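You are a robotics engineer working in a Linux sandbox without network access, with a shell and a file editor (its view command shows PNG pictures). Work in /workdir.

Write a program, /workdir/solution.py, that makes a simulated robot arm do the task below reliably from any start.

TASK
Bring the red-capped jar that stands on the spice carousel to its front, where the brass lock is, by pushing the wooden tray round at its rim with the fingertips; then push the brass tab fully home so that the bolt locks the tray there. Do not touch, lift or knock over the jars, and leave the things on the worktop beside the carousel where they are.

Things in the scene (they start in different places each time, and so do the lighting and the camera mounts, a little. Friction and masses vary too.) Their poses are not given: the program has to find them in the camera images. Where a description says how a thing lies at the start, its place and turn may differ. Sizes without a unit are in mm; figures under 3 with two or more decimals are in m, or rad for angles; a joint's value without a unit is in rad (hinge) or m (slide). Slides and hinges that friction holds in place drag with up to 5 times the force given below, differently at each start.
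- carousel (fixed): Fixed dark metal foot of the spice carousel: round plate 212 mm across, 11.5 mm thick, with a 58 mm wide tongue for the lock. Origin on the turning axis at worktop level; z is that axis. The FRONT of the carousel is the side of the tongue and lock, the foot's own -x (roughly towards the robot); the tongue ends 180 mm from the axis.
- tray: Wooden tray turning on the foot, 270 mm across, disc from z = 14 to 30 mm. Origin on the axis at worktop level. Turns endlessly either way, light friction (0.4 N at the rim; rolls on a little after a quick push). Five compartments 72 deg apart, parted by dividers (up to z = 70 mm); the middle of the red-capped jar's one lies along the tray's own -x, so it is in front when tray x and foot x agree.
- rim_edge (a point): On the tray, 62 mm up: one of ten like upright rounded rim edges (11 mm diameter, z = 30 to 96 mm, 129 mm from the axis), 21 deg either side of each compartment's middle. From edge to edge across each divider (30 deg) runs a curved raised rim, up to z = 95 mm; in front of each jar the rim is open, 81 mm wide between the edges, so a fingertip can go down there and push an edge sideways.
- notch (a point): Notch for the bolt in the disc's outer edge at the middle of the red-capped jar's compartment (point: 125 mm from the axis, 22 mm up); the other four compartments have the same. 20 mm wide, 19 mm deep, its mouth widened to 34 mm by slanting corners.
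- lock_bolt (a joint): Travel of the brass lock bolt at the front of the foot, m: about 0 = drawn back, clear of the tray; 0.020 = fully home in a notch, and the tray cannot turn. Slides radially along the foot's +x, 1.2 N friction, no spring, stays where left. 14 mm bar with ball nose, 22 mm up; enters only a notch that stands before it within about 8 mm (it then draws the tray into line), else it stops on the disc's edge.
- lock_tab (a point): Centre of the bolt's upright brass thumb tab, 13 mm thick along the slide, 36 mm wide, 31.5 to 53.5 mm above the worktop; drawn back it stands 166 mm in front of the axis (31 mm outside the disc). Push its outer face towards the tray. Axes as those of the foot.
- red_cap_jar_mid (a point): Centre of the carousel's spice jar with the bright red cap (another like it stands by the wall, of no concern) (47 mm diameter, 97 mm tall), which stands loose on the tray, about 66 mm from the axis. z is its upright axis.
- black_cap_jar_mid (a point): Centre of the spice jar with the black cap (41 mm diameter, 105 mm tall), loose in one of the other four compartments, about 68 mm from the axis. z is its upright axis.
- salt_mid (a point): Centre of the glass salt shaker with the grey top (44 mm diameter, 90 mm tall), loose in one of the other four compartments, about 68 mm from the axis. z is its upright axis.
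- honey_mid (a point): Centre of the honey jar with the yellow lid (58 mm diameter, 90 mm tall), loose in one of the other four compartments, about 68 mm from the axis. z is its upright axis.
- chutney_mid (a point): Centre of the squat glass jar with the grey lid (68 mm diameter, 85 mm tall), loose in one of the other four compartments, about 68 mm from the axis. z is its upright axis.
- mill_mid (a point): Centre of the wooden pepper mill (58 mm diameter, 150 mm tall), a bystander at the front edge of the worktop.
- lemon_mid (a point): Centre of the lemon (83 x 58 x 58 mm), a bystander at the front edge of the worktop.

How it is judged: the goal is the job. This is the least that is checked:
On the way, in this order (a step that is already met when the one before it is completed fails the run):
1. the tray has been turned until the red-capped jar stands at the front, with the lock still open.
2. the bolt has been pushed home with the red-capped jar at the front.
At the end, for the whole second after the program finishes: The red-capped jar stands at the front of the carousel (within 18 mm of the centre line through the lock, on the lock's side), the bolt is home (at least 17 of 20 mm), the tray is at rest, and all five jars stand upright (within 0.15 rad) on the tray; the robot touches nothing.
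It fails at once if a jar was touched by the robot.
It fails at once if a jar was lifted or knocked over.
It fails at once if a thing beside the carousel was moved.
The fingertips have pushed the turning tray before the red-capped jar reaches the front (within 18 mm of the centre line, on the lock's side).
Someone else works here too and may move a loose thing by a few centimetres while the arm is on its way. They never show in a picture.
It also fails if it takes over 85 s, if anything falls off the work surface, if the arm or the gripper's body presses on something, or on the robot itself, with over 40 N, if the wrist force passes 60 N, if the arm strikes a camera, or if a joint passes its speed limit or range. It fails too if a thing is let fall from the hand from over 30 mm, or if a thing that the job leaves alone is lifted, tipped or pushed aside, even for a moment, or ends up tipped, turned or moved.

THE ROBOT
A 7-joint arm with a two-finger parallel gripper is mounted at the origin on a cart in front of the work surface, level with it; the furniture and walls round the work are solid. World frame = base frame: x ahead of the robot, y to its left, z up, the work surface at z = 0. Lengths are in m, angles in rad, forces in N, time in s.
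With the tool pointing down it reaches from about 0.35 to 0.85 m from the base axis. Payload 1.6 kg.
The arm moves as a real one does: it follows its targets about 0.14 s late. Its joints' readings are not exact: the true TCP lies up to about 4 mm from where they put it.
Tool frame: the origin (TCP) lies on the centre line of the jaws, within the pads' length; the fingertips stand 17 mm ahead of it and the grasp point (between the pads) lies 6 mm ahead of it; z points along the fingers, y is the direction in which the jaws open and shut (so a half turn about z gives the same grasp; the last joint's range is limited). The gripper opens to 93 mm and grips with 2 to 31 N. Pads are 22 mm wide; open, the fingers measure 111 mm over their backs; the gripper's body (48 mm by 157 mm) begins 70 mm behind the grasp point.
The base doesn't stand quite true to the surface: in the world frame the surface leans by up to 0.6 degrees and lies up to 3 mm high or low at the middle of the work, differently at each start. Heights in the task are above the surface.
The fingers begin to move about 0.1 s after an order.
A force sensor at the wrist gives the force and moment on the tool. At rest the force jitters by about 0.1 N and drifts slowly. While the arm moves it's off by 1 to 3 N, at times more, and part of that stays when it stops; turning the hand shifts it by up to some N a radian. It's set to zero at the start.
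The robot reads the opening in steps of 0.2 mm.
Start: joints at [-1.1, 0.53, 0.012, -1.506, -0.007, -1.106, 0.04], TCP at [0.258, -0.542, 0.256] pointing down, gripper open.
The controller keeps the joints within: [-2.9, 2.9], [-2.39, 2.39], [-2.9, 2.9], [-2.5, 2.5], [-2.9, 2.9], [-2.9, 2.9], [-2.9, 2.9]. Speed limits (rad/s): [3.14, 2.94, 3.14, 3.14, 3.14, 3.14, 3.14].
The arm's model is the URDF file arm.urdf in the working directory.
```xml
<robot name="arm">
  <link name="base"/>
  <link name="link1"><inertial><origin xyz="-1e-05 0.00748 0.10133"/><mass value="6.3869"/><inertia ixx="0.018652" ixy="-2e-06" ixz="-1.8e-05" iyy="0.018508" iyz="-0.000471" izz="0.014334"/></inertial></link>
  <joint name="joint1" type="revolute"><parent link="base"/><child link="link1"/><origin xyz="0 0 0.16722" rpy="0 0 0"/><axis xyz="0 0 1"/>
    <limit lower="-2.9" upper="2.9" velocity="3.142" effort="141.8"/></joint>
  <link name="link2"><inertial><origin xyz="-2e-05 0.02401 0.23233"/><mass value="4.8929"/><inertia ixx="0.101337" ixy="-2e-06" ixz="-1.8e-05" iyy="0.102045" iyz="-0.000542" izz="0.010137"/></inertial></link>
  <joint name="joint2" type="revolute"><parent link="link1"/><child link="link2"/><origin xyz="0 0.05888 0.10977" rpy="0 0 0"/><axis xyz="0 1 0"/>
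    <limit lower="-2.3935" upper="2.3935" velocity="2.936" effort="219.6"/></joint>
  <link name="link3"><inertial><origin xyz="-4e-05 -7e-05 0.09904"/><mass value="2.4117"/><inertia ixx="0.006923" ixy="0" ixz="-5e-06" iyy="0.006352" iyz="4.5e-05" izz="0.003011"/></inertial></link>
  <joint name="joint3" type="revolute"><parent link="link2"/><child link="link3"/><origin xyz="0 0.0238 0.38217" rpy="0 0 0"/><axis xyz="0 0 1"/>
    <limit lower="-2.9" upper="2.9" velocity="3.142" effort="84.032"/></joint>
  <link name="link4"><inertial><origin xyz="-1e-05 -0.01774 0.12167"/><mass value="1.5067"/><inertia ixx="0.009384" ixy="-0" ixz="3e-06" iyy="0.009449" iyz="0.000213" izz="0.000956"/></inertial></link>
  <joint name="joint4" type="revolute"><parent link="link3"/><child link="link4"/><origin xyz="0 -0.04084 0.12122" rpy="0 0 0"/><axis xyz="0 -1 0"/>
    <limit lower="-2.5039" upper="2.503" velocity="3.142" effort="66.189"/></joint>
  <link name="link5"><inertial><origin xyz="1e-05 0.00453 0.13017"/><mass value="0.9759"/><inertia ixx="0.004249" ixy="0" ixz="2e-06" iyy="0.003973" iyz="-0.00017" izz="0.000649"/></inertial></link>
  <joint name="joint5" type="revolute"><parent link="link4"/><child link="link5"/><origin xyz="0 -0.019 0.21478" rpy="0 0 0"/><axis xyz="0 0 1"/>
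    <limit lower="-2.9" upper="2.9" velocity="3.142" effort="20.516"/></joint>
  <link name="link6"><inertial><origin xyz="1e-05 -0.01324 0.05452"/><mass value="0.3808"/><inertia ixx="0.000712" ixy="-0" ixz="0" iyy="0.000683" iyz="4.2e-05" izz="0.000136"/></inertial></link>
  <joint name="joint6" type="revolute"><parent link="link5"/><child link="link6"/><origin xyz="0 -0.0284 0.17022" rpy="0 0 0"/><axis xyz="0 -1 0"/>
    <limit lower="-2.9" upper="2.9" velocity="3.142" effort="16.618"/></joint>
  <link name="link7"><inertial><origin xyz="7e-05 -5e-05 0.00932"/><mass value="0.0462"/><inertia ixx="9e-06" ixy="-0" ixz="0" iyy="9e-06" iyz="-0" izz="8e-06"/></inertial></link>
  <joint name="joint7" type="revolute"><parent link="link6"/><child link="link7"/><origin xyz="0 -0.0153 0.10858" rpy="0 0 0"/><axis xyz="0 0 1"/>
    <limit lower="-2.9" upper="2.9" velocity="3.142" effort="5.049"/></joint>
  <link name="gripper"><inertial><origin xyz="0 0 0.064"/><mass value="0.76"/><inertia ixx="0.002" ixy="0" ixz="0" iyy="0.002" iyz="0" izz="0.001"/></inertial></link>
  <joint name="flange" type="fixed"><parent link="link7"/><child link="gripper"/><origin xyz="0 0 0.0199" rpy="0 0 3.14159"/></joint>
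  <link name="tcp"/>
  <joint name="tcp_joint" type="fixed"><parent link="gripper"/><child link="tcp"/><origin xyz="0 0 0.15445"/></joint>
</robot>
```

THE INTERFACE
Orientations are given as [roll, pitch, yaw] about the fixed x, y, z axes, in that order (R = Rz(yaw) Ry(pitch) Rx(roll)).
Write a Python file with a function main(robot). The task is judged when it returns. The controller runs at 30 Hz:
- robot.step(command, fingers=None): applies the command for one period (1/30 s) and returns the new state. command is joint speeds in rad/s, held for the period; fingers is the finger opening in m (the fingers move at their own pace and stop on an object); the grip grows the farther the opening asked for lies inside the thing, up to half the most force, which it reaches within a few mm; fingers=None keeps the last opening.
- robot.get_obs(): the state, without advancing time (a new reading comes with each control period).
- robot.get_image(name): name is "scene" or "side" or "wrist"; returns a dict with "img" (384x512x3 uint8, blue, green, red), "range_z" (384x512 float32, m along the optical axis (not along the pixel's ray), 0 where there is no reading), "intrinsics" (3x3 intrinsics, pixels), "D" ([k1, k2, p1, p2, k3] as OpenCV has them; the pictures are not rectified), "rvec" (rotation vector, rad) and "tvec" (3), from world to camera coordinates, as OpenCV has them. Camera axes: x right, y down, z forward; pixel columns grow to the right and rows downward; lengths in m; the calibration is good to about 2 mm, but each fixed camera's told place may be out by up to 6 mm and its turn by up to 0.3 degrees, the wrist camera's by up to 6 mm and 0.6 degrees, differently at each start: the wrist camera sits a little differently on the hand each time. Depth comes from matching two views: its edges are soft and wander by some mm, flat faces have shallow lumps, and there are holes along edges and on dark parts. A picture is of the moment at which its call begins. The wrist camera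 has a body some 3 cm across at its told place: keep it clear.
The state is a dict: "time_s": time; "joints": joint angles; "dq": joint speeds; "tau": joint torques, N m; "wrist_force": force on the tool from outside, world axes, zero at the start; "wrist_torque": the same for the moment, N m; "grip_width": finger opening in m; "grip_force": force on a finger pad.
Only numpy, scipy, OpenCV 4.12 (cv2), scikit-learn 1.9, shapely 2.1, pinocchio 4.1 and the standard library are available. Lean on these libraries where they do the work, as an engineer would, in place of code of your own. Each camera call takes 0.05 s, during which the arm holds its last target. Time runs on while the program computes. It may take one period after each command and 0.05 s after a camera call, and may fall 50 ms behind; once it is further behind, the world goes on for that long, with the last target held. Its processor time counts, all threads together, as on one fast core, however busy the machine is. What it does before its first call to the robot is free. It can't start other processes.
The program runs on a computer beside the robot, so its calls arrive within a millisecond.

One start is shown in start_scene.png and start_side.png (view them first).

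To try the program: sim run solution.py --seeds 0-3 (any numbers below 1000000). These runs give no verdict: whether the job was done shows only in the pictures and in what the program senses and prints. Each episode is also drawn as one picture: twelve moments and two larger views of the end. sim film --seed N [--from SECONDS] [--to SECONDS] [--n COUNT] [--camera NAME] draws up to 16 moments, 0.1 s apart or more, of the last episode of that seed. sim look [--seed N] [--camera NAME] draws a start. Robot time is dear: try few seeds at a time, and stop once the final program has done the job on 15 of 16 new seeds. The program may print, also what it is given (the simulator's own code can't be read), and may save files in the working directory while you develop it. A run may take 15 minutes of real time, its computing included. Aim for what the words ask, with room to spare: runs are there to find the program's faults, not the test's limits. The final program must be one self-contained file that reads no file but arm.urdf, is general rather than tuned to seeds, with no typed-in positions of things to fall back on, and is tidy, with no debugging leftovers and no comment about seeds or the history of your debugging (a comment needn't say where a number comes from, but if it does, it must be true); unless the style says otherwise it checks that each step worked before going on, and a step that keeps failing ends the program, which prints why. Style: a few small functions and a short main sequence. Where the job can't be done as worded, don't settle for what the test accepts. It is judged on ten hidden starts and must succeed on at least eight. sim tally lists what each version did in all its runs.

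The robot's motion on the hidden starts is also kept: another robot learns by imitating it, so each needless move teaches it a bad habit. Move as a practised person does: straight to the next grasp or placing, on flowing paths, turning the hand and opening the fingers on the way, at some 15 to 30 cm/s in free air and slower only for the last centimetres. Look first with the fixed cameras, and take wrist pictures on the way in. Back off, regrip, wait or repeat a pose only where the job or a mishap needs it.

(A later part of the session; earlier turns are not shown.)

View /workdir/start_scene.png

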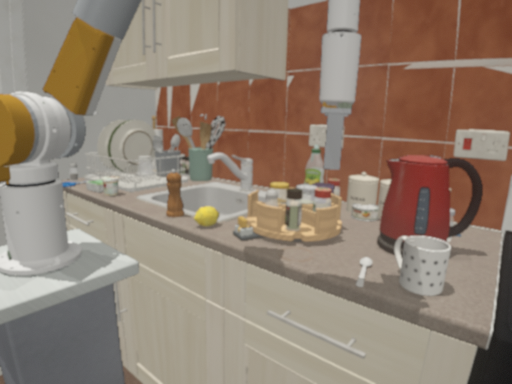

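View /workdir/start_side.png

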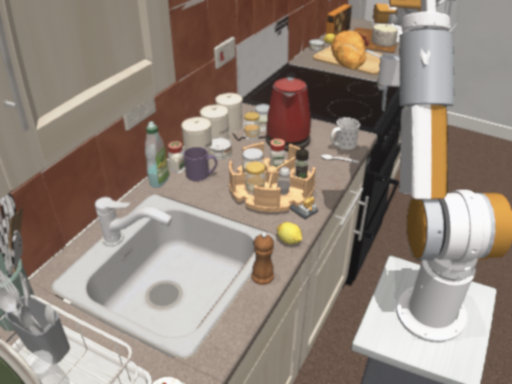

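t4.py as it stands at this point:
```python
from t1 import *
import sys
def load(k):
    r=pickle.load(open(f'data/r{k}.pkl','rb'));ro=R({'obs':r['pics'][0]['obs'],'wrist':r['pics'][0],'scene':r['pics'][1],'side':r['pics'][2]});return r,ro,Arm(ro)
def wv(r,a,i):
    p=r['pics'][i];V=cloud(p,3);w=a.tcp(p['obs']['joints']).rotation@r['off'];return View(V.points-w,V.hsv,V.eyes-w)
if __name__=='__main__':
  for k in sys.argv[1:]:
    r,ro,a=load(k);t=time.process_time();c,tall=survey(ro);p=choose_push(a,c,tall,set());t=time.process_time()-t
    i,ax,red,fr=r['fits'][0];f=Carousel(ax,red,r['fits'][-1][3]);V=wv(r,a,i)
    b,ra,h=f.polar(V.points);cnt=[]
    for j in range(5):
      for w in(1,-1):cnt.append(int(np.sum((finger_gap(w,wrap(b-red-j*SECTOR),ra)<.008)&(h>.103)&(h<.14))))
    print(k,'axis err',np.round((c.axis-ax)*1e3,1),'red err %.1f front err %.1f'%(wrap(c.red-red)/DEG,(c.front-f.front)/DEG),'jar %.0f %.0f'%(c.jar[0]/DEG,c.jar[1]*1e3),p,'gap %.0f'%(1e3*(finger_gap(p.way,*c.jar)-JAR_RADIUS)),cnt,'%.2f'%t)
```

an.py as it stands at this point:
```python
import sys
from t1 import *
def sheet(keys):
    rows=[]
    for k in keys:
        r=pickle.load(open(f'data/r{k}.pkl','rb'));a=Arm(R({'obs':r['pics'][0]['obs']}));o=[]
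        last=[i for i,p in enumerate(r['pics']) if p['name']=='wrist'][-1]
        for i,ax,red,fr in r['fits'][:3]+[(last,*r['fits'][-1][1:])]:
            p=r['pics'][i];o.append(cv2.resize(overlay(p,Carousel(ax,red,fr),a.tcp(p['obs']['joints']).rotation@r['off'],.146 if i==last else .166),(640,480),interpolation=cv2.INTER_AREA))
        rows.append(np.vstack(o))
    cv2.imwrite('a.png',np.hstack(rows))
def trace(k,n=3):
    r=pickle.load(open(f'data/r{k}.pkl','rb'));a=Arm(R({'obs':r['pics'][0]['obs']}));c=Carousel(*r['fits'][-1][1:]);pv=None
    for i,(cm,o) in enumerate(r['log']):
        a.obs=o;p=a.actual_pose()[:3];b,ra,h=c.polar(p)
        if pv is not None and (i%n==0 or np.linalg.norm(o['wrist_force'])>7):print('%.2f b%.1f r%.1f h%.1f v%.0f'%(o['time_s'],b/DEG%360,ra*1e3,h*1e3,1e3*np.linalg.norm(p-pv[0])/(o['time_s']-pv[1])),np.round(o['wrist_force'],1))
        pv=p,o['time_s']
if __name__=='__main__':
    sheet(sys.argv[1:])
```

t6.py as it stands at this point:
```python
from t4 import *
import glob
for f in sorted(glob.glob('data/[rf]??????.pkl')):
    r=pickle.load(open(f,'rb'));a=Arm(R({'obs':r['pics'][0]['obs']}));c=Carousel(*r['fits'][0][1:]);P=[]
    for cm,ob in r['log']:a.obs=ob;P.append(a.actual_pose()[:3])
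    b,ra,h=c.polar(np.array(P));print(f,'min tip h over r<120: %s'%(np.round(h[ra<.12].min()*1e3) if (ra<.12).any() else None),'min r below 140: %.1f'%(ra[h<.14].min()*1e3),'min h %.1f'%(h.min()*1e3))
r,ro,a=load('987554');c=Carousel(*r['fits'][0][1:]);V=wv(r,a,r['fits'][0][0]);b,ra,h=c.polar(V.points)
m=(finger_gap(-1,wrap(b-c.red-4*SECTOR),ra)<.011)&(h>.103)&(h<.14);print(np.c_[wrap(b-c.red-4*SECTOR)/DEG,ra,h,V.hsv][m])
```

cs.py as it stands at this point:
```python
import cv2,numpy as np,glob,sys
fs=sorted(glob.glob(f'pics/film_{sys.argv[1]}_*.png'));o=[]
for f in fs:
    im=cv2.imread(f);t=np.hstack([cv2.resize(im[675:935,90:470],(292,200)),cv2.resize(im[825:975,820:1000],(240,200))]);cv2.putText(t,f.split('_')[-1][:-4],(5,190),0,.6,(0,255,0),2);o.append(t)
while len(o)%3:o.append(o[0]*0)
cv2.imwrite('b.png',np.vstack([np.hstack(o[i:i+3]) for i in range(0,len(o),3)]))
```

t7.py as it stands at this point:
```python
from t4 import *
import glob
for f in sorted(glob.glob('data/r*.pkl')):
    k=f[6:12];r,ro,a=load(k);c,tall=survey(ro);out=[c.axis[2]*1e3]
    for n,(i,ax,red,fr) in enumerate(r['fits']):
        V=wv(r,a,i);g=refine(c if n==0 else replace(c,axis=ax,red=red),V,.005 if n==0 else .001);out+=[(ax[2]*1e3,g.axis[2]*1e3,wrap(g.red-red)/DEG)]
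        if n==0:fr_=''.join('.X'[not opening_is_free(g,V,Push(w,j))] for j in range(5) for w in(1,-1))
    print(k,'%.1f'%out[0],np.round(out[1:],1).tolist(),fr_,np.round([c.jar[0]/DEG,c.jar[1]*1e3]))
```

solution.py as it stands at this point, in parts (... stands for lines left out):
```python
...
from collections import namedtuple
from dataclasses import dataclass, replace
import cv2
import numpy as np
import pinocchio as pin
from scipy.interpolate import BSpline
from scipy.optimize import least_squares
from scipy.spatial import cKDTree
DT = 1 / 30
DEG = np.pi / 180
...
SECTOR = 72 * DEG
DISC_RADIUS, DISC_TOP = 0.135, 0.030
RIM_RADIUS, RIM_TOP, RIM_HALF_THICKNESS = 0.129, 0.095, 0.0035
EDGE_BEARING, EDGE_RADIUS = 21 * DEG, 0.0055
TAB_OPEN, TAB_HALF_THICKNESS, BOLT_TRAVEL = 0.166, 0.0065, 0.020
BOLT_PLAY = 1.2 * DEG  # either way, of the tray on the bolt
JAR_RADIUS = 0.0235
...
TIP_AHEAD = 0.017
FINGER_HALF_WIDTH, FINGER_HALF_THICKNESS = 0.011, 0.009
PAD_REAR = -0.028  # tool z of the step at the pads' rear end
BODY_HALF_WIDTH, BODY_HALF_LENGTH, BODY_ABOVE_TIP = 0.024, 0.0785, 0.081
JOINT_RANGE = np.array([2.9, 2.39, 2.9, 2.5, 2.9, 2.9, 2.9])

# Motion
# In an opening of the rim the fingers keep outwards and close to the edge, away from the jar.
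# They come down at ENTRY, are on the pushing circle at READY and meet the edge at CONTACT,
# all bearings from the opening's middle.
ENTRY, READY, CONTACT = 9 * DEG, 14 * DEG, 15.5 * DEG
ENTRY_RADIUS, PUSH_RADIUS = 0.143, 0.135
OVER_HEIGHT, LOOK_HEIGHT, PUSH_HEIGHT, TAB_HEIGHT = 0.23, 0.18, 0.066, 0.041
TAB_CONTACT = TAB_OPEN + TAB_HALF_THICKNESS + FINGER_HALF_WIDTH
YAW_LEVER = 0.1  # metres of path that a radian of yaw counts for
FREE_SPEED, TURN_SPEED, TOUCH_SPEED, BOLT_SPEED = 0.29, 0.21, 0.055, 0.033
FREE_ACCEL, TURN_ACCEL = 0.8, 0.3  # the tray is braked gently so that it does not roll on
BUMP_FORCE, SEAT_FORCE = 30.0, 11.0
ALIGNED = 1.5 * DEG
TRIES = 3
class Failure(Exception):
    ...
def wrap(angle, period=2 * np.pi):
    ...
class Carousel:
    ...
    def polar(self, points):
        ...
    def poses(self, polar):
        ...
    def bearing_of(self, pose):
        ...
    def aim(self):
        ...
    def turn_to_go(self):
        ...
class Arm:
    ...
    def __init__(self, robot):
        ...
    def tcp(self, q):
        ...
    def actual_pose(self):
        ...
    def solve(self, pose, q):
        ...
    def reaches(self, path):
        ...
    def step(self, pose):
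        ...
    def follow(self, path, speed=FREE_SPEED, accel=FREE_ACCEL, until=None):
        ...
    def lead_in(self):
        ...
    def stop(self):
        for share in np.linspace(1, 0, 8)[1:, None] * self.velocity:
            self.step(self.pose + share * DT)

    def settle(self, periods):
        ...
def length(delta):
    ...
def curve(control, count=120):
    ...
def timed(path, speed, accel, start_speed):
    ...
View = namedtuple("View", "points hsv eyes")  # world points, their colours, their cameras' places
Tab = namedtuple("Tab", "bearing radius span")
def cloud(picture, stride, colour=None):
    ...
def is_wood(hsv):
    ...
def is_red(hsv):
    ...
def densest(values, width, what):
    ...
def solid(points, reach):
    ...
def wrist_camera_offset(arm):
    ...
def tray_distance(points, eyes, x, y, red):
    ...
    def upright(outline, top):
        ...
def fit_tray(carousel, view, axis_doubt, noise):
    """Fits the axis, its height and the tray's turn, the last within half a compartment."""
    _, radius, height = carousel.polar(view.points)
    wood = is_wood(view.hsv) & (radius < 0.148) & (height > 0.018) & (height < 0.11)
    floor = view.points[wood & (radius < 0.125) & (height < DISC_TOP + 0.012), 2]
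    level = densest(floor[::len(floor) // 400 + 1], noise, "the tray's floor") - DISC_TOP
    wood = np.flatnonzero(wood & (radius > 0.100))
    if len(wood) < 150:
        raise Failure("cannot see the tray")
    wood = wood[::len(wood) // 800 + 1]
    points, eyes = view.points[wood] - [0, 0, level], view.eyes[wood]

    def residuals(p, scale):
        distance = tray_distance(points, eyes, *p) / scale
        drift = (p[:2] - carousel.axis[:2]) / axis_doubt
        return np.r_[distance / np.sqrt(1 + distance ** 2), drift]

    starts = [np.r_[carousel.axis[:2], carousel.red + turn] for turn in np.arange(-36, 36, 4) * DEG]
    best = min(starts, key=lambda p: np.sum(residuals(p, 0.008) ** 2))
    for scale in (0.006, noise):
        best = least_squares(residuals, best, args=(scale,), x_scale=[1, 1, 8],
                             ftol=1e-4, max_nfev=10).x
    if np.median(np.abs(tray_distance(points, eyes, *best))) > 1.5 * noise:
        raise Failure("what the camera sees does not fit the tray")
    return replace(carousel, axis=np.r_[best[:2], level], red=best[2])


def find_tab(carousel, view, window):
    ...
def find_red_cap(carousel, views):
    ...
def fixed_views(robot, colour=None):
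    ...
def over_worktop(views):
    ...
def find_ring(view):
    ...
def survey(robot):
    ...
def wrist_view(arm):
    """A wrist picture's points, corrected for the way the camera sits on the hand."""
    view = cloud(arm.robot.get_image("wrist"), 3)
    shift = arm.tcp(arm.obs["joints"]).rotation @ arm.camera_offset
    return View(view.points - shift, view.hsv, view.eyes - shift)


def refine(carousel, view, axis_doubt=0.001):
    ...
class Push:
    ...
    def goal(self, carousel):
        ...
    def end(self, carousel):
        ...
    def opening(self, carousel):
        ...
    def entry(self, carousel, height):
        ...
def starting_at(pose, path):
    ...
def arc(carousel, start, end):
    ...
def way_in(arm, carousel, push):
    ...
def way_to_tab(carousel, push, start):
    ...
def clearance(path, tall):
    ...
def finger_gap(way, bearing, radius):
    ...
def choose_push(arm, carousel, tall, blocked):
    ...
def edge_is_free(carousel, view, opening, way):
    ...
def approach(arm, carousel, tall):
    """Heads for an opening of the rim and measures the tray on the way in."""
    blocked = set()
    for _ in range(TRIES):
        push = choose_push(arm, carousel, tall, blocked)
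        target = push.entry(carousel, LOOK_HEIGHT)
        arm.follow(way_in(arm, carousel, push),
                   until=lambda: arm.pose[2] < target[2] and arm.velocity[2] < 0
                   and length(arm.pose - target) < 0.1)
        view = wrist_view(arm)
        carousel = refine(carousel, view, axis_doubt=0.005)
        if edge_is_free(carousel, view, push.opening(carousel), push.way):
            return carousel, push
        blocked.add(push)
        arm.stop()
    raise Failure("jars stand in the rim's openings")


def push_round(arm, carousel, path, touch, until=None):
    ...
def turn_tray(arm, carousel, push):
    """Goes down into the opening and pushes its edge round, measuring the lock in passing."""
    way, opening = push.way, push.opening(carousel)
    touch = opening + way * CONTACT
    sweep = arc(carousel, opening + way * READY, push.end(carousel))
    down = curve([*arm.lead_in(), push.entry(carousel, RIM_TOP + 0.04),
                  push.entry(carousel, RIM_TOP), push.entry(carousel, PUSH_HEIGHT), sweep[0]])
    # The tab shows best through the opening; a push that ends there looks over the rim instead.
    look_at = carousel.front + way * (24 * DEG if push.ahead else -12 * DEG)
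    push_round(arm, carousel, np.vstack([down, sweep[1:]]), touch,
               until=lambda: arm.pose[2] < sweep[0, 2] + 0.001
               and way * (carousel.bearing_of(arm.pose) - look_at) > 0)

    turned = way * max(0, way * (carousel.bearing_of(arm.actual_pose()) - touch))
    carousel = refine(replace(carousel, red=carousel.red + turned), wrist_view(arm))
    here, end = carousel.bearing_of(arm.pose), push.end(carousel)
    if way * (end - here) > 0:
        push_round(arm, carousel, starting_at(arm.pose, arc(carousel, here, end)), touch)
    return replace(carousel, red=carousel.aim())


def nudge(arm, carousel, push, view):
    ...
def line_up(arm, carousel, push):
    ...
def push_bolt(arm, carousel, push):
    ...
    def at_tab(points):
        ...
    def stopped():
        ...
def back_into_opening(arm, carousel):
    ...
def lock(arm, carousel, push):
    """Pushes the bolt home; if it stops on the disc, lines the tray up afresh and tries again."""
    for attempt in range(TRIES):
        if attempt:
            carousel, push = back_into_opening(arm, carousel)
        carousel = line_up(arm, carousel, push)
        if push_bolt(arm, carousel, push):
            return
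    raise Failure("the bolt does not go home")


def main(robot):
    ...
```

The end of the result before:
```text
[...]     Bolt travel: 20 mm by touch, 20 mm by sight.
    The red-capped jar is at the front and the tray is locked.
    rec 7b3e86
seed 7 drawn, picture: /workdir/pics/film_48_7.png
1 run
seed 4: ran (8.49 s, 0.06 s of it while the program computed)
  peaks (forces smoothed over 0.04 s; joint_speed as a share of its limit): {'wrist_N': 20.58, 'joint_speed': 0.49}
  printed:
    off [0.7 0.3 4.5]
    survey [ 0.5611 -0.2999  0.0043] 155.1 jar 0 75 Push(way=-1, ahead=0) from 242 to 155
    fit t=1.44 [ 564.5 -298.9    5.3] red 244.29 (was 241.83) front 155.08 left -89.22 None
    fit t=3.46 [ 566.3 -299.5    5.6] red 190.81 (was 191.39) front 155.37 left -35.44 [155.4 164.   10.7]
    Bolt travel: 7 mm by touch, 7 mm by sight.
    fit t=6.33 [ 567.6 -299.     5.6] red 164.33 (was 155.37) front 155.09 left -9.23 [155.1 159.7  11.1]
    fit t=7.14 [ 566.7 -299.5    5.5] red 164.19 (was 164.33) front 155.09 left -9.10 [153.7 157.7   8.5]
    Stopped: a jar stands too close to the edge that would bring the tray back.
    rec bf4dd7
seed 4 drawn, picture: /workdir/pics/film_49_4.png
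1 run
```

```bash
cd /workdir; cat > t10.py <<'E'
from t4 import *
r=pickle.load(open('data/fbf4dd7.pkl','rb'));a=Arm(R({'obs':r['pics'][0]['obs']}));i,*f=r['fits'][-1];c=Carousel(*f);V=wv(r,a,i);b,ra,h=c.polar(V.points)
m=(h>.103)&(h<.14)&(ra<.129)&(finger_gap(-1,b-c.red,ra)<.01);P=solid(V.points[m],.005);T=a.tcp(r['pics'][i]['obs']['joints']);print(len(P),np.percentile((P-T.translation)@T.rotation*1e3,[0,50,100],axis=0))
for k in sys.argv[1:]:
    r,ro,a=load(k);out=[]
    for i,*f in r['fits'][1:]:
        c=Carousel(*f);V=wv(r,a,i);T=a.tcp(r['pics'][i]['obs']['joints']);Q=(V.points-T.translation)@T.rotation;b,ra,h=c.polar(V.points)
        own=(Q[:,0]<.02)&(abs(Q[:,1])<.04)&((Q[:,2]<-.046)|((Q[:,0]<.0135)&(abs(Q[:,1])<.013)))
        Q=solid(Q[(h>.103)&(h<.14)&~own&(ra<.127)],.002);g=np.hypot(np.maximum(abs(Q[:,0])-.011,0),np.maximum(abs(Q[:,1])-.009,0))
        out.append('r %.1f gap %.0f'%(1e3*c.polar(T.translation)[1],1e3*np.sort(g)[5]))
    print(k,out)
E
python t10.py 43ab24 478d7c c8a61b 8910d8 df05bc; python an.py 43ab24 8910d8 df05bc
```

View /workdir/a.png

```text
8 [[ 15.0657 -21.099  -56.4133]
 [ 17.2464 -17.9984 -55.6744]
 [ 17.7533  -4.0001 -53.7585]]
43ab24 ['r 137.1 gap 33', 'r 135.6 gap 33']
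478d7c ['r 141.3 gap 19', 'r 134.1 gap 14']
c8a61b ['r 134.9 gap 31', 'r 135.9 gap 32']
8910d8 ['r 133.6 gap 17', 'r 135.4 gap 18']
df05bc ['r 135.6 gap 16', 'r 136.4 gap 17']
```

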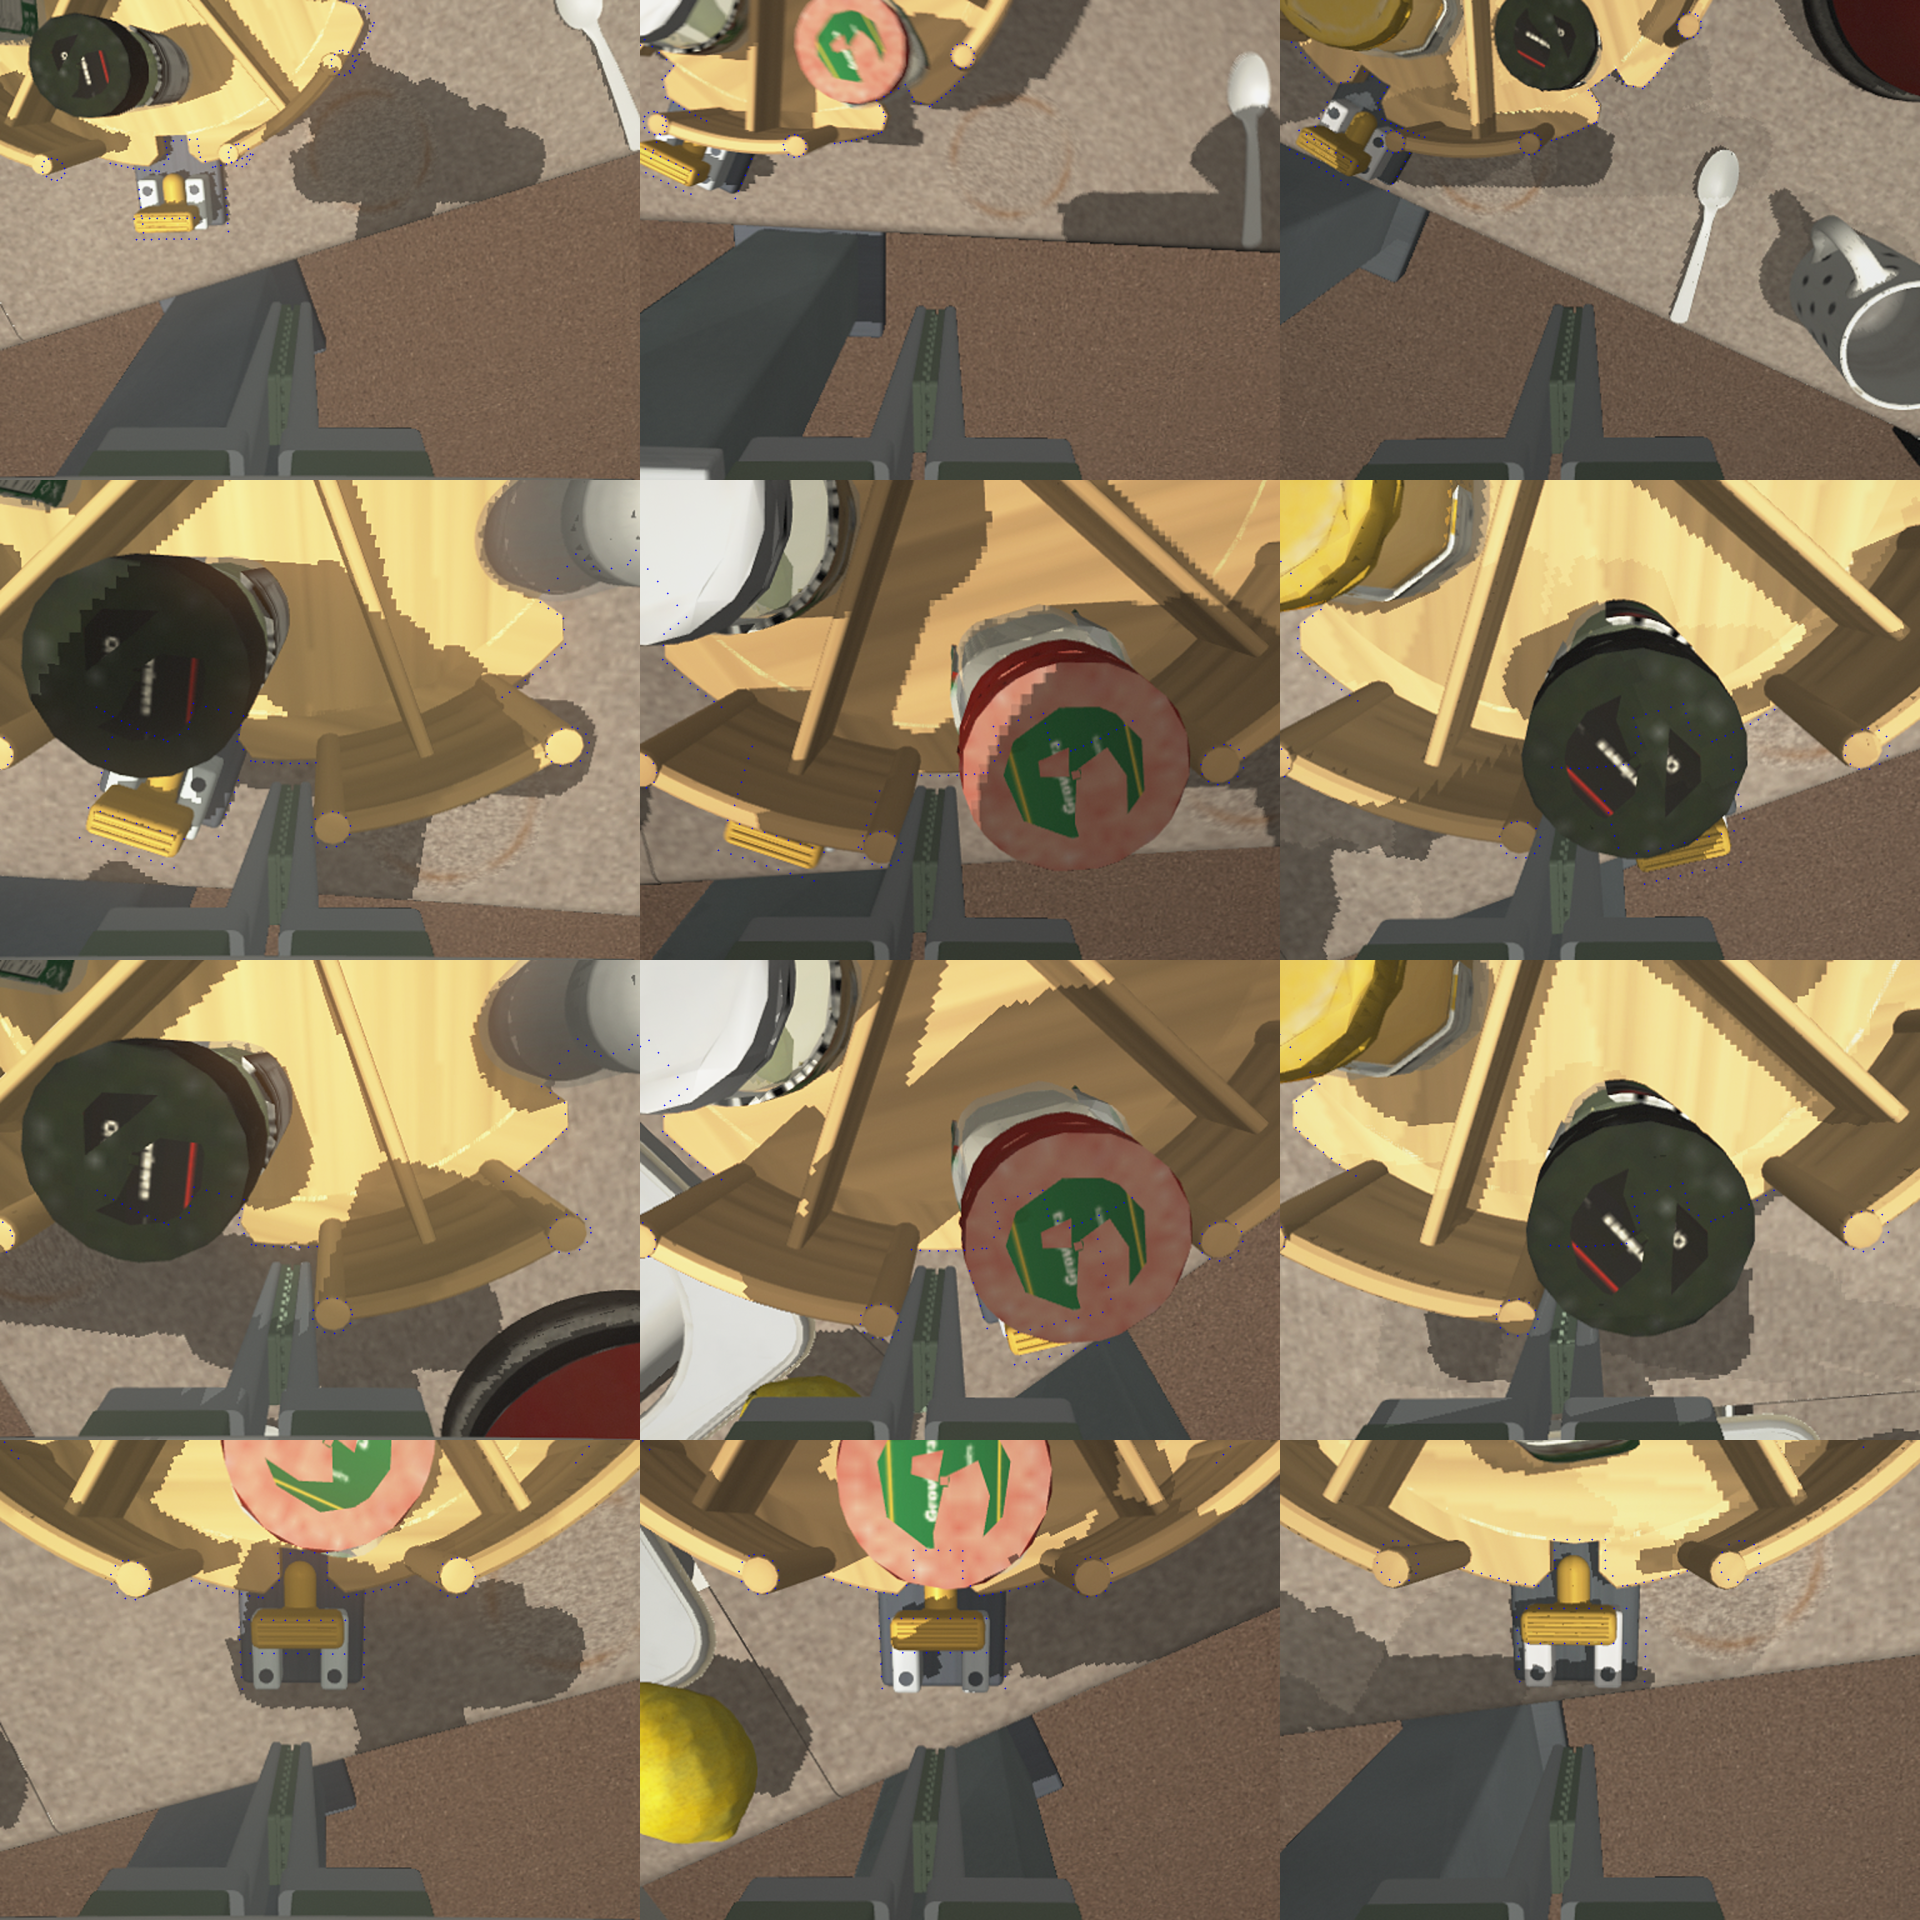

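```bash
cd /workdir; cat > t11.py <<'E'
from t4 import *
import glob
rng=np.random.default_rng(0)
for f in sorted(glob.glob('data/r*.pkl')):
    k=f[6:12];r,ro,a=load(k);c,tall=survey(ro);V=wv(r,a,r['fits'][0][0]);ref=Carousel(*r['fits'][1][1:]);out=[];g=c
    for n in range(3):
        t=time.process_time();g=fit_tray(g,V,.005,.002);t=time.process_time()-t;out.append(np.round((g.axis-ref.axis)[:2]*1e3,1).tolist())
    S_=[fit_tray(replace(c,axis=g.axis+np.r_[rng.normal(0,.005,2),0]),V,.005,.002).axis[:2]-g.axis[:2] for _ in range(10)]
    print(k,'cam r %.0f'%(1e3*g.polar(V.eyes[0])[1]),out,'spread',np.round(np.sort(np.hypot(*np.array(S_).T))[-4:]*1e3,1),'%.3f'%t)
E
OMP_NUM_THREADS=1 python t11.py
```

```text
0dd3c0 cam r 99 [[0.6, -0.9], [0.7, -0.8], [0.7, -0.9]] spread [0.2 0.2 0.2 0.3] 0.021
43ab24 cam r 134 [[-2.4, -3.5], [1.2, 0.1], [1.1, 0.1]] spread [0.9 1.2 2.  2.2] 0.025
45e6cc cam r 126 [[0.0, -1.2], [0.3, -1.6], [-0.0, -1.1]] spread [0.3 0.4 0.4 0.6] 0.020
478d7c cam r 147 [[0.8, 0.0], [0.7, 0.1], [0.7, 0.1]] spread [0.2 0.2 0.2 0.3] 0.028
60afc8 cam r 97 [[-1.2, -0.6], [-1.2, -0.6], [-1.2, -0.6]] spread [0.1 0.1 0.2 0.2] 0.027
7b3e86 cam r 58 [[0.2, -0.5], [0.2, -0.5], [0.2, -0.2]] spread [0.2 0.3 0.3 0.3] 0.038
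8910d8 cam r 139 [[0.6, 0.2], [0.6, 0.2], [0.6, 0.2]] spread [0.3 0.3 0.5 0.5] 0.019
90e251 cam r 79 [[1.9, -0.0], [1.9, -0.1], [1.9, -0.1]] spread [0.2 0.2 0.2 0.2] 0.021
910d1c cam r 81 [[-1.2, -1.3], [-1.2, -1.3], [-1.2, -1.3]] spread [0.1 0.1 0.1 0.1] 0.021
987554 cam r 114 [[-0.3, 0.2], [-0.2, -0.1], [-0.5, 0.2]] spread [0.2 0.2 0.3 0.5] 0.015
bf4dd7 cam r 119 [[-1.4, 0.5], [-1.3, 0.5], [-1.4, 0.5]] spread [0.2 0.2 0.3 0.4] 0.016
c8a61b cam r 121 [[-1.0, 0.6], [-1.1, 0.8], [-1.0, 0.7]] spread [0.2 0.2 0.3 0.3] 0.011
df05bc cam r 119 [[-2.3, -0.6], [-2.3, -0.6], [-2.3, -0.5]] spread [0.3 0.4 0.5 0.6] 0.024
```

```bash
cd /workdir; python - <<'E'
s=open('solution.py').read()
def rep(a,b,n=1):
    global s
    assert s.count(a)==n,(a,s.count(a));s=s.replace(a,b)
rep("for scale in (0.006, noise):","for scale in np.geomspace(0.008, noise, 3):")
rep("ftol=1e-4, max_nfev=10","ftol=1e-5, max_nfev=15")
rep("0.23, 0.18, 0.066","0.23, 0.17, 0.066")
rep("np.linspace(1, 0, 8)[1:, None]","np.linspace(1, 0, 5)[1:, None]")
rep('''    """A wrist picture's points, corrected for the way the camera sits on the hand."""
    view = cloud(arm.robot.get_image("wrist"), 3)
    shift = arm.tcp(arm.obs["joints"]).rotation @ arm.camera_offset
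    return View(view.points - shift, view.hsv, view.eyes - shift)
''','''    """A wrist picture's points, corrected for how the camera sits, less the hand's own."""
    points, hsv, eyes = cloud(arm.robot.get_image("wrist"), 3)
    tcp = arm.tcp(arm.obs["joints"])
    shift = tcp.rotation @ arm.camera_offset
    x, y, z = ((points - shift - tcp.translation) @ tcp.rotation).T
    other = (x > BODY_HALF_WIDTH) | (np.abs(y) > 0.04) | (z > PAD_REAR - 0.005)
    return View(points[other] - shift, hsv[other], eyes[other] - shift)
''')
open('solution.py','w').write(s)
t=open('dbg_tail.py').read().replace("data/r{k}","data/f{k}")
open('f3.py','w').write(s.replace("here, end = carousel.bearing_of(arm.pose), push.end(carousel)","here, end = carousel.bearing_of(arm.pose), push.end(carousel)-way*9*DEG").replace("        carousel = line_up(arm, carousel, push)","        if attempt: carousel = line_up(arm, carousel, push)")+t)
open('f1.py','w').write(s.replace("        if edge_is_free(carousel, view, push.opening","        if blocked and edge_is_free(carousel, view, push.opening")+t)
E
OMP_NUM_THREADS=1 python t11.py; sim run f3.py --seeds 4;  sim run f1.py --seeds 7
```

```text
0dd3c0 cam r 99 [[0.6, -0.8], [0.7, -0.8], [0.5, -0.9]] spread [0.2 0.2 0.3 0.3] 0.028
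43ab24 cam r 134 [[1.0, -0.1], [1.0, 0.0], [1.2, 0.1]] spread [0.6 0.7 1.  1.1] 0.040
45e6cc cam r 126 [[-0.0, -1.1], [0.0, -0.9], [-0.0, -1.3]] spread [0.5 0.5 0.7 0.8] 0.035
478d7c cam r 147 [[0.7, 0.0], [0.7, 0.1], [0.7, 0.1]] spread [0.1 0.2 0.3 0.3] 0.037
60afc8 cam r 97 [[-1.2, -0.5], [-1.2, -0.4], [-1.2, -0.5]] spread [0.2 0.2 0.2 0.2] 0.048
7b3e86 cam r 58 [[0.2, -0.4], [0.2, -0.2], [0.2, -0.5]] spread [0.1 0.2 0.2 0.3] 0.061
8910d8 cam r 139 [[0.7, -0.2], [0.5, -0.0], [0.5, 0.0]] spread [0.2 0.2 0.2 0.3] 0.052
90e251 cam r 79 [[1.8, 0.1], [1.9, 0.0], [2.0, 0.0]] spread [0.1 0.1 0.1 0.2] 0.031
910d1c cam r 81 [[-1.2, -1.3], [-1.2, -1.3], [-1.2, -1.2]] spread [0.1 0.1 0.1 0.1] 0.028
987554 cam r 114 [[-0.4, 0.1], [-0.1, -0.1], [-0.4, 0.2]] spread [0.2 0.2 0.2 0.4] 0.037
bf4dd7 cam r 119 [[-1.3, 0.5], [-1.3, 0.5], [-1.3, 0.5]] spread [0.3 0.3 0.3 0.4] 0.028
c8a61b cam r 121 [[-1.0, 0.8], [-1.0, 0.6], [-1.0, 0.8]] spread [0.2 0.2 0.2 0.3] 0.036
df05bc cam r 119 [[-2.0, -0.4], [-2.4, -0.2], [-2.2, -0.6]] spread [0.4 0.5 0.5 0.9] 0.040
seed 4: ran (12.44 s, 0.07 s of it while the program computed)
  peaks (forces smoothed over 0.04 s; joint_speed as a share of its limit): {'wrist_N': 20.77, 'joint_speed': 0.49}
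  printed:
    off [0.7 0.3 4.5]
    survey [ 0.5612 -0.3     0.0043] 155.1 jar 0 75 Push(way=-1, ahead=0) from 242 to 155
    fit t=1.49 [ 564.1 -298.8    5.3] red 244.31 (was 241.61) front 155.07 left -89.24 [160.2 159.9   2.8]
    fit t=3.51 [ 566.4 -299.5    5.6] red 191.01 (was 191.56) front 155.39 left -35.62 [155.4 163.7  10.8]
    Bolt travel: 7 mm by touch, 7 mm by sight.
    fit t=6.38 [ 567.6 -299.     5.7] red 164.36 (was 155.39) front 155.16 left -9.20 [155.2 159.8  11.1]
    fit t=7.19 [ 566.8 -299.4    5.7] red 164.15 (was 164.36) front 155.16 left -8.99 [153.7 157.5   8.6]
    fit t=8.47 [ 567.4 -299.8    5.5] red 155.21 (was 155.16) front 154.96 left -0.24 [155.  158.6  11.2]
    Bolt travel: 19 mm by touch, 20 mm by sight.
    The red-capped jar is at the front and the tray is locked.
    rec bf4dd7
seed 4 drawn, picture: /workdir/pics/film_50_4.png
1 run
seed 7: ran (11.35 s, 0.05 s of it while the program computed)
  peaks (forces smoothed over 0.04 s; joint_speed as a share of its limit): {'wrist_N': 18.83, 'joint_speed': 0.68}
  printed:
    off [-0.9 -1.4 -1.2]
    survey [ 0.5514 -0.2824  0.0033] 158.9 jar 1 75 Push(way=1, ahead=0) from 68 to 159
    fit t=2.07 [ 558.9 -282.5    1.8] red 69.36 (was 67.70) front 159.87 left 90.51 [159.9 163.7  10.7]
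    survey [ 0.5589 -0.2825  0.0018] 159.9 jar 1 75 Push(way=1, ahead=1) from 141 to 232
    fit t=3.38 [ 558.7 -281.8    1.8] red 69.53 (was 69.36) front 159.73 left 90.20 [159.7 162.9  10.7]
    fit t=4.93 [ 557.5 -281.7    1.6] red 89.53 (was 89.45) front 160.15 left 70.62 [160.2 162.3  10.8]
    fit t=6.35 [ 555.6 -282.6    1.4] red 160.89 (was 160.15) front 160.15 left -0.74 None
    Bolt travel: 22 mm by touch, 22 mm by sight.
    The red-capped jar is at the front and the tray is locked.
    rec 7b3e86
seed 7 drawn, picture: /workdir/pics/film_51_7.png
1 run
```

```bash
cd /workdir; python t6.py 2>/dev/null | grep -E 'f7b3e86|fbf4'; sim run solution.py --seeds 200-215 | tee final.txt | grep -v drawn | paste -sd' ' | sed 's/seed /\nseed /g; s/peaks ([^)]*)//g; s/  */ /g'; tail -2 final.txt
```

```text
data/f7b3e86.pkl min tip h over r<120: 165.0 min r below 140: 134.1 min h 39.0
data/fbf4dd7.pkl min tip h over r<120: None min r below 140: 132.1 min h 40.3

seed 200: ran (10.07 s, 0.16 s of it while the program computed) : {'wrist_N': 20.38, 'joint_speed': 0.58} printed: Bolt travel: 18 mm by touch, 18 mm by sight. The red-capped jar is at the front and the tray is locked. 
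seed 201: ran (10.22 s, 0.17 s of it while the program computed) : {'wrist_N': 20.08, 'joint_speed': 0.5} printed: Bolt travel: 20 mm by touch, 20 mm by sight. The red-capped jar is at the front and the tray is locked. 
seed 202: ran (8.91 s, 0.09 s of it while the program computed) : {'wrist_N': 20.44, 'joint_speed': 0.5} printed: Bolt travel: 20 mm by touch, 20 mm by sight. The red-capped jar is at the front and the tray is locked. 
seed 203: ran (10.57 s, 0.15 s of it while the program computed) : {'wrist_N': 21.69, 'joint_speed': 0.57} printed: Bolt travel: 19 mm by touch, 21 mm by sight. The red-capped jar is at the front and the tray is locked. 
seed 204: ran (9.1 s, 0.08 s of it while the program computed) : {'wrist_N': 20.08, 'joint_speed': 0.49} printed: Bolt travel: 19 mm by touch, 20 mm by sight. The red-capped jar is at the front and the tray is locked. 
seed 205: ran (8.08 s, 0.07 s of it while the program computed) : {'wrist_N': 22.17, 'joint_speed': 0.48} printed: Bolt travel: 20 mm by touch, 20 mm by sight. The red-capped jar is at the front and the tray is locked. 
seed 206: ran (9.47 s, 0.09 s of it while the program computed) : {'wrist_N': 19.38, 'joint_speed': 0.55} printed: Bolt travel: 22 mm by touch, 23 mm by sight. The red-capped jar is at the front and the tray is locked. 
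seed 207: ran (9.69 s, 0.07 s of it while the program computed) : {'wrist_N': 17.93, 'joint_speed': 0.59} printed: Bolt travel: 19 mm by touch, 20 mm by sight. The red-capped jar is at the front and the tray is locked. 
seed 208: ran (9.78 s, 0.07 s of it while the program computed) : {'wrist_N': 19.39, 'joint_speed': 0.5} printed: Bolt travel: 20 mm by touch, 21 mm by sight. The red-capped jar is at the front and the tray is locked. 
seed 209: ran (9.52 s) : {'wrist_N': 19.42, 'joint_speed': 0.49} printed: Bolt travel: 20 mm by touch, 21 mm by sight. The red-capped jar is at the front and the tray is locked. 
seed 210: ran (10.6 s, 0.05 s of it while the program computed) : {'wrist_N': 17.56, 'joint_speed': 0.61} printed: Bolt travel: 18 mm by touch, 20 mm by sight. The red-capped jar is at the front and the tray is locked. 
seed 211: ran (11.09 s, 0.07 s of it while the program computed) : {'wrist_N': 17.64, 'joint_speed': 0.53} printed: Bolt travel: 21 mm by touch, 21 mm by sight. The red-capped jar is at the front and the tray is locked. 
seed 212: ran (9.82 s, 0.07 s of it while the program computed) : {'wrist_N': 19.42, 'joint_speed': 0.5} printed: Bolt travel: 20 mm by touch, 20 mm by sight. The red-capped jar is at the front and the tray is locked. 
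seed 213: ran (9.32 s, 0.07 s of it while the program computed) : {'wrist_N': 19.88, 'joint_speed': 0.59} printed: Bolt travel: 20 mm by touch, 22 mm by sight. The red-capped jar is at the front and the tray is locked. 
seed 214: ran (7.61 s, 0.06 s of it while the program computed) : {'wrist_N': 15.98, 'joint_speed': 0.45} printed: Bolt travel: 20 mm by touch, 20 mm by sight. The red-capped jar is at the front and the tray is locked. 
seed 215: ran (10.11 s, 0.06 s of it while the program computed) : {'wrist_N': 20.53, 'joint_speed': 0.5} printed: Bolt travel: 20 mm by touch, 21 mm by sight. The red-capped jar is at the front and the tray is locked. 16 run
seed 215 drawn, picture: /workdir/pics/film_67_215.png
16 run
```

```bash
cd /workdir; python cs.py 67; sim tally | tail -20; sim film --seed 211 --n 16 --camera side --from 0.5 --to 10; awk 'length>100' solution.py; wc -l solution.py; python - <<'E'
import re;s=open('solution.py').read()
print([n for n in set(re.findall(r'\b[A-Z_]{4,}\b',s))|set(re.findall(r'def (\w+)',s)) if len(re.findall(r'\b'+n+r'\b',s))<2])
E
```

View /workdir/b.png

View /workdir/pics/film_67_211.png

```text
versions 1-4: 14 runs
version 5, dbg.py: 6 runs, on seeds 0,2,5-8; peak wrist force 21 N, highest fall 0 mm, largest shift of a thing to be left alone 0 mm
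version 6, f1.py: 1 runs, on seeds 2; peak wrist force 21 N, highest fall 0 mm, largest shift of a thing to be left alone 0 mm
version 7, f2.py: 1 runs, on seeds 7; peak wrist force 20 N, highest fall 0 mm, largest shift of a thing to be left alone 0 mm
version 8, f3.py: 1 runs, on seeds 4; peak wrist force 21 N, highest fall 0 mm, largest shift of a thing to be left alone 1 mm
version 9, solution.py: 16 runs, on seeds 100-115; peak wrist force 22 N, highest fall 0 mm, largest shift of a thing to be left alone 1 mm
version 10, dbg.py: 3 runs, on seeds 108,111,114; peak wrist force 1 N, highest fall 0 mm, largest shift of a thing to be left alone 1 mm
version 11, dbg.py: 5 runs, on seeds 2,101,108,111,114; peak wrist force 22 N, highest fall 0 mm, largest shift of a thing to be left alone 1 mm
version 12, f2.py: 1 runs, on seeds 7; peak wrist force 22 N, highest fall 0 mm, largest shift of a thing to be left alone 0 mm
version 13, f3.py: 1 runs, on seeds 4; peak wrist force 21 N, highest fall 0 mm, largest shift of a thing to be left alone 0 mm
version 14, f3.py: 1 runs, on seeds 4; peak wrist force 21 N, highest fall 0 mm, largest shift of a thing to be left alone 0 mm
version 15, f1.py: 1 runs, on seeds 7; peak wrist force 19 N, highest fall 0 mm, largest shift of a thing to be left alone 0 mm
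version 16, solution.py as it stands: 16 runs, on seeds 200-215; peak wrist force 22 N, highest fall 0 mm, largest shift of a thing to be left alone 0 mm
picture: /workdir/pics/part_4_211.png
641 solution.py
['main', 'LOCAL_WORLD_ALIGNED', '__init__']
```

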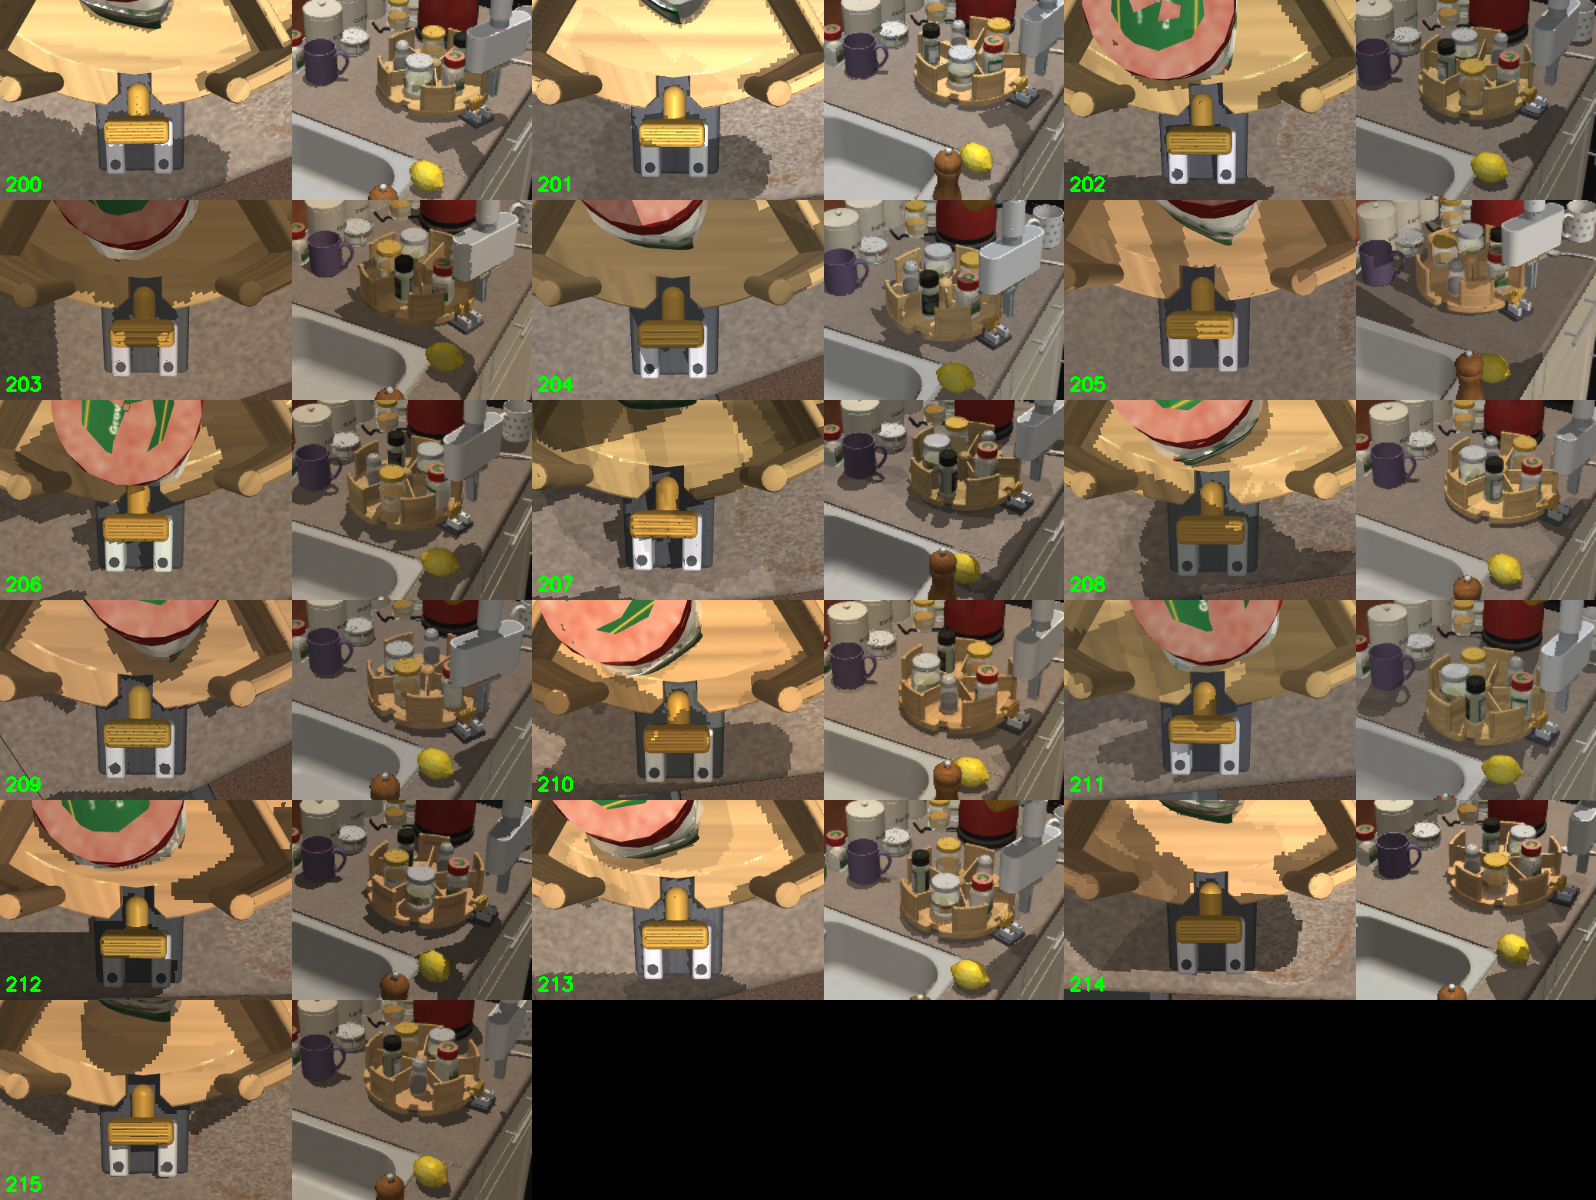

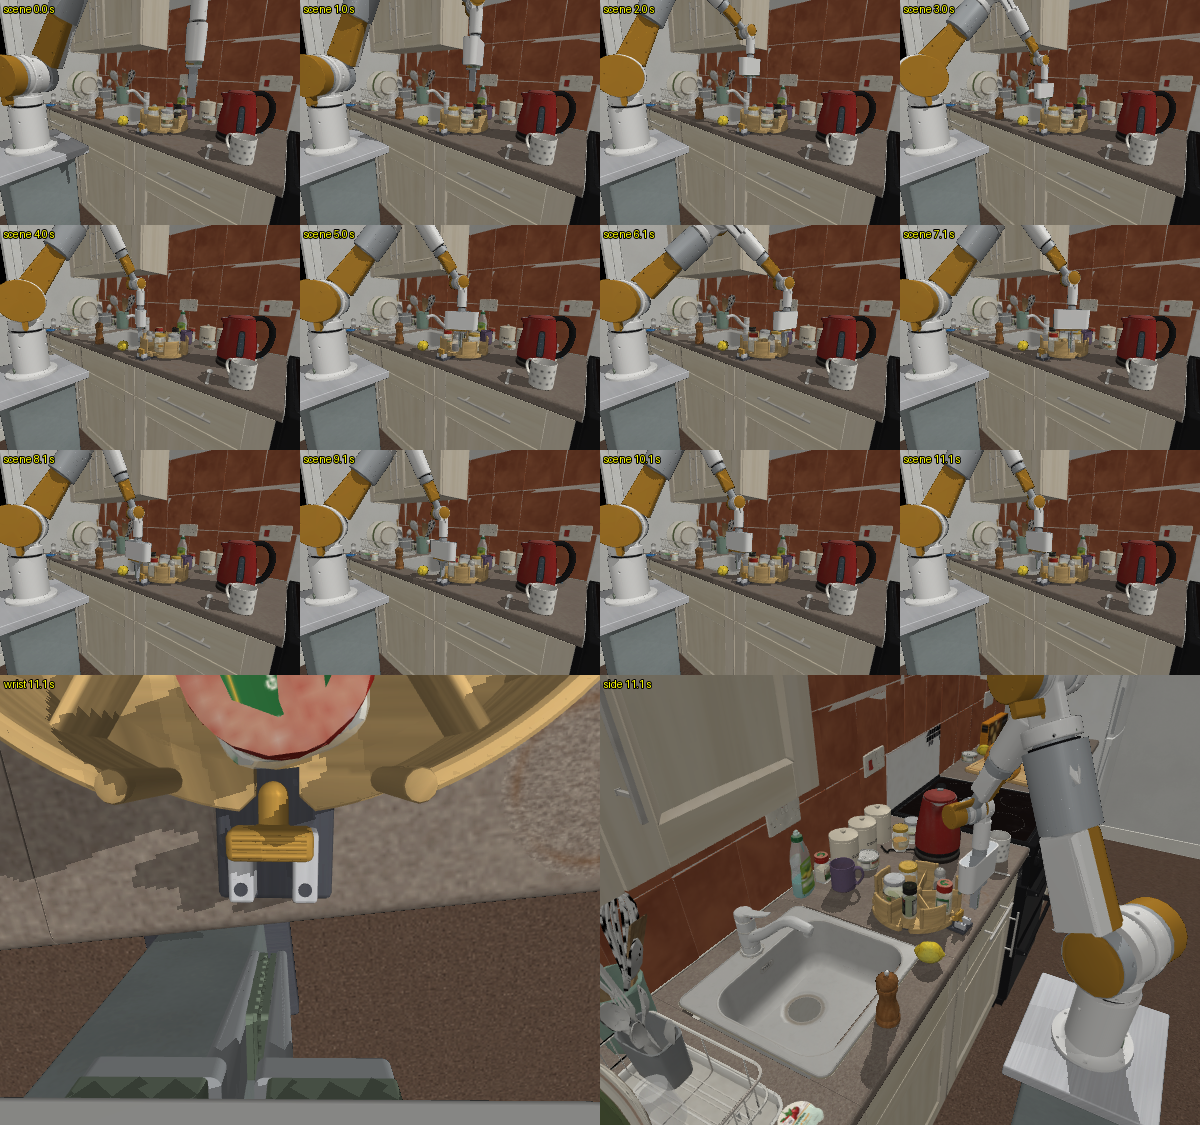

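```bash
cd /workdir; mkdir -p dev; for f in *.py; do [ $f = solution.py ] || mv $f dev/; done; mv data a.png b.png c.png final.txt dev/; rm -rf __pycache__; ls; sim tally | tail -1
```

```text
arm.urdf
dev
pics
solution.py
start_scene.png
start_side.png
version 16, solution.py as it stands: 16 runs, on seeds 200-215; peak wrist force 22 N, highest fall 0 mm, largest shift of a thing to be left alone 0 mm
```

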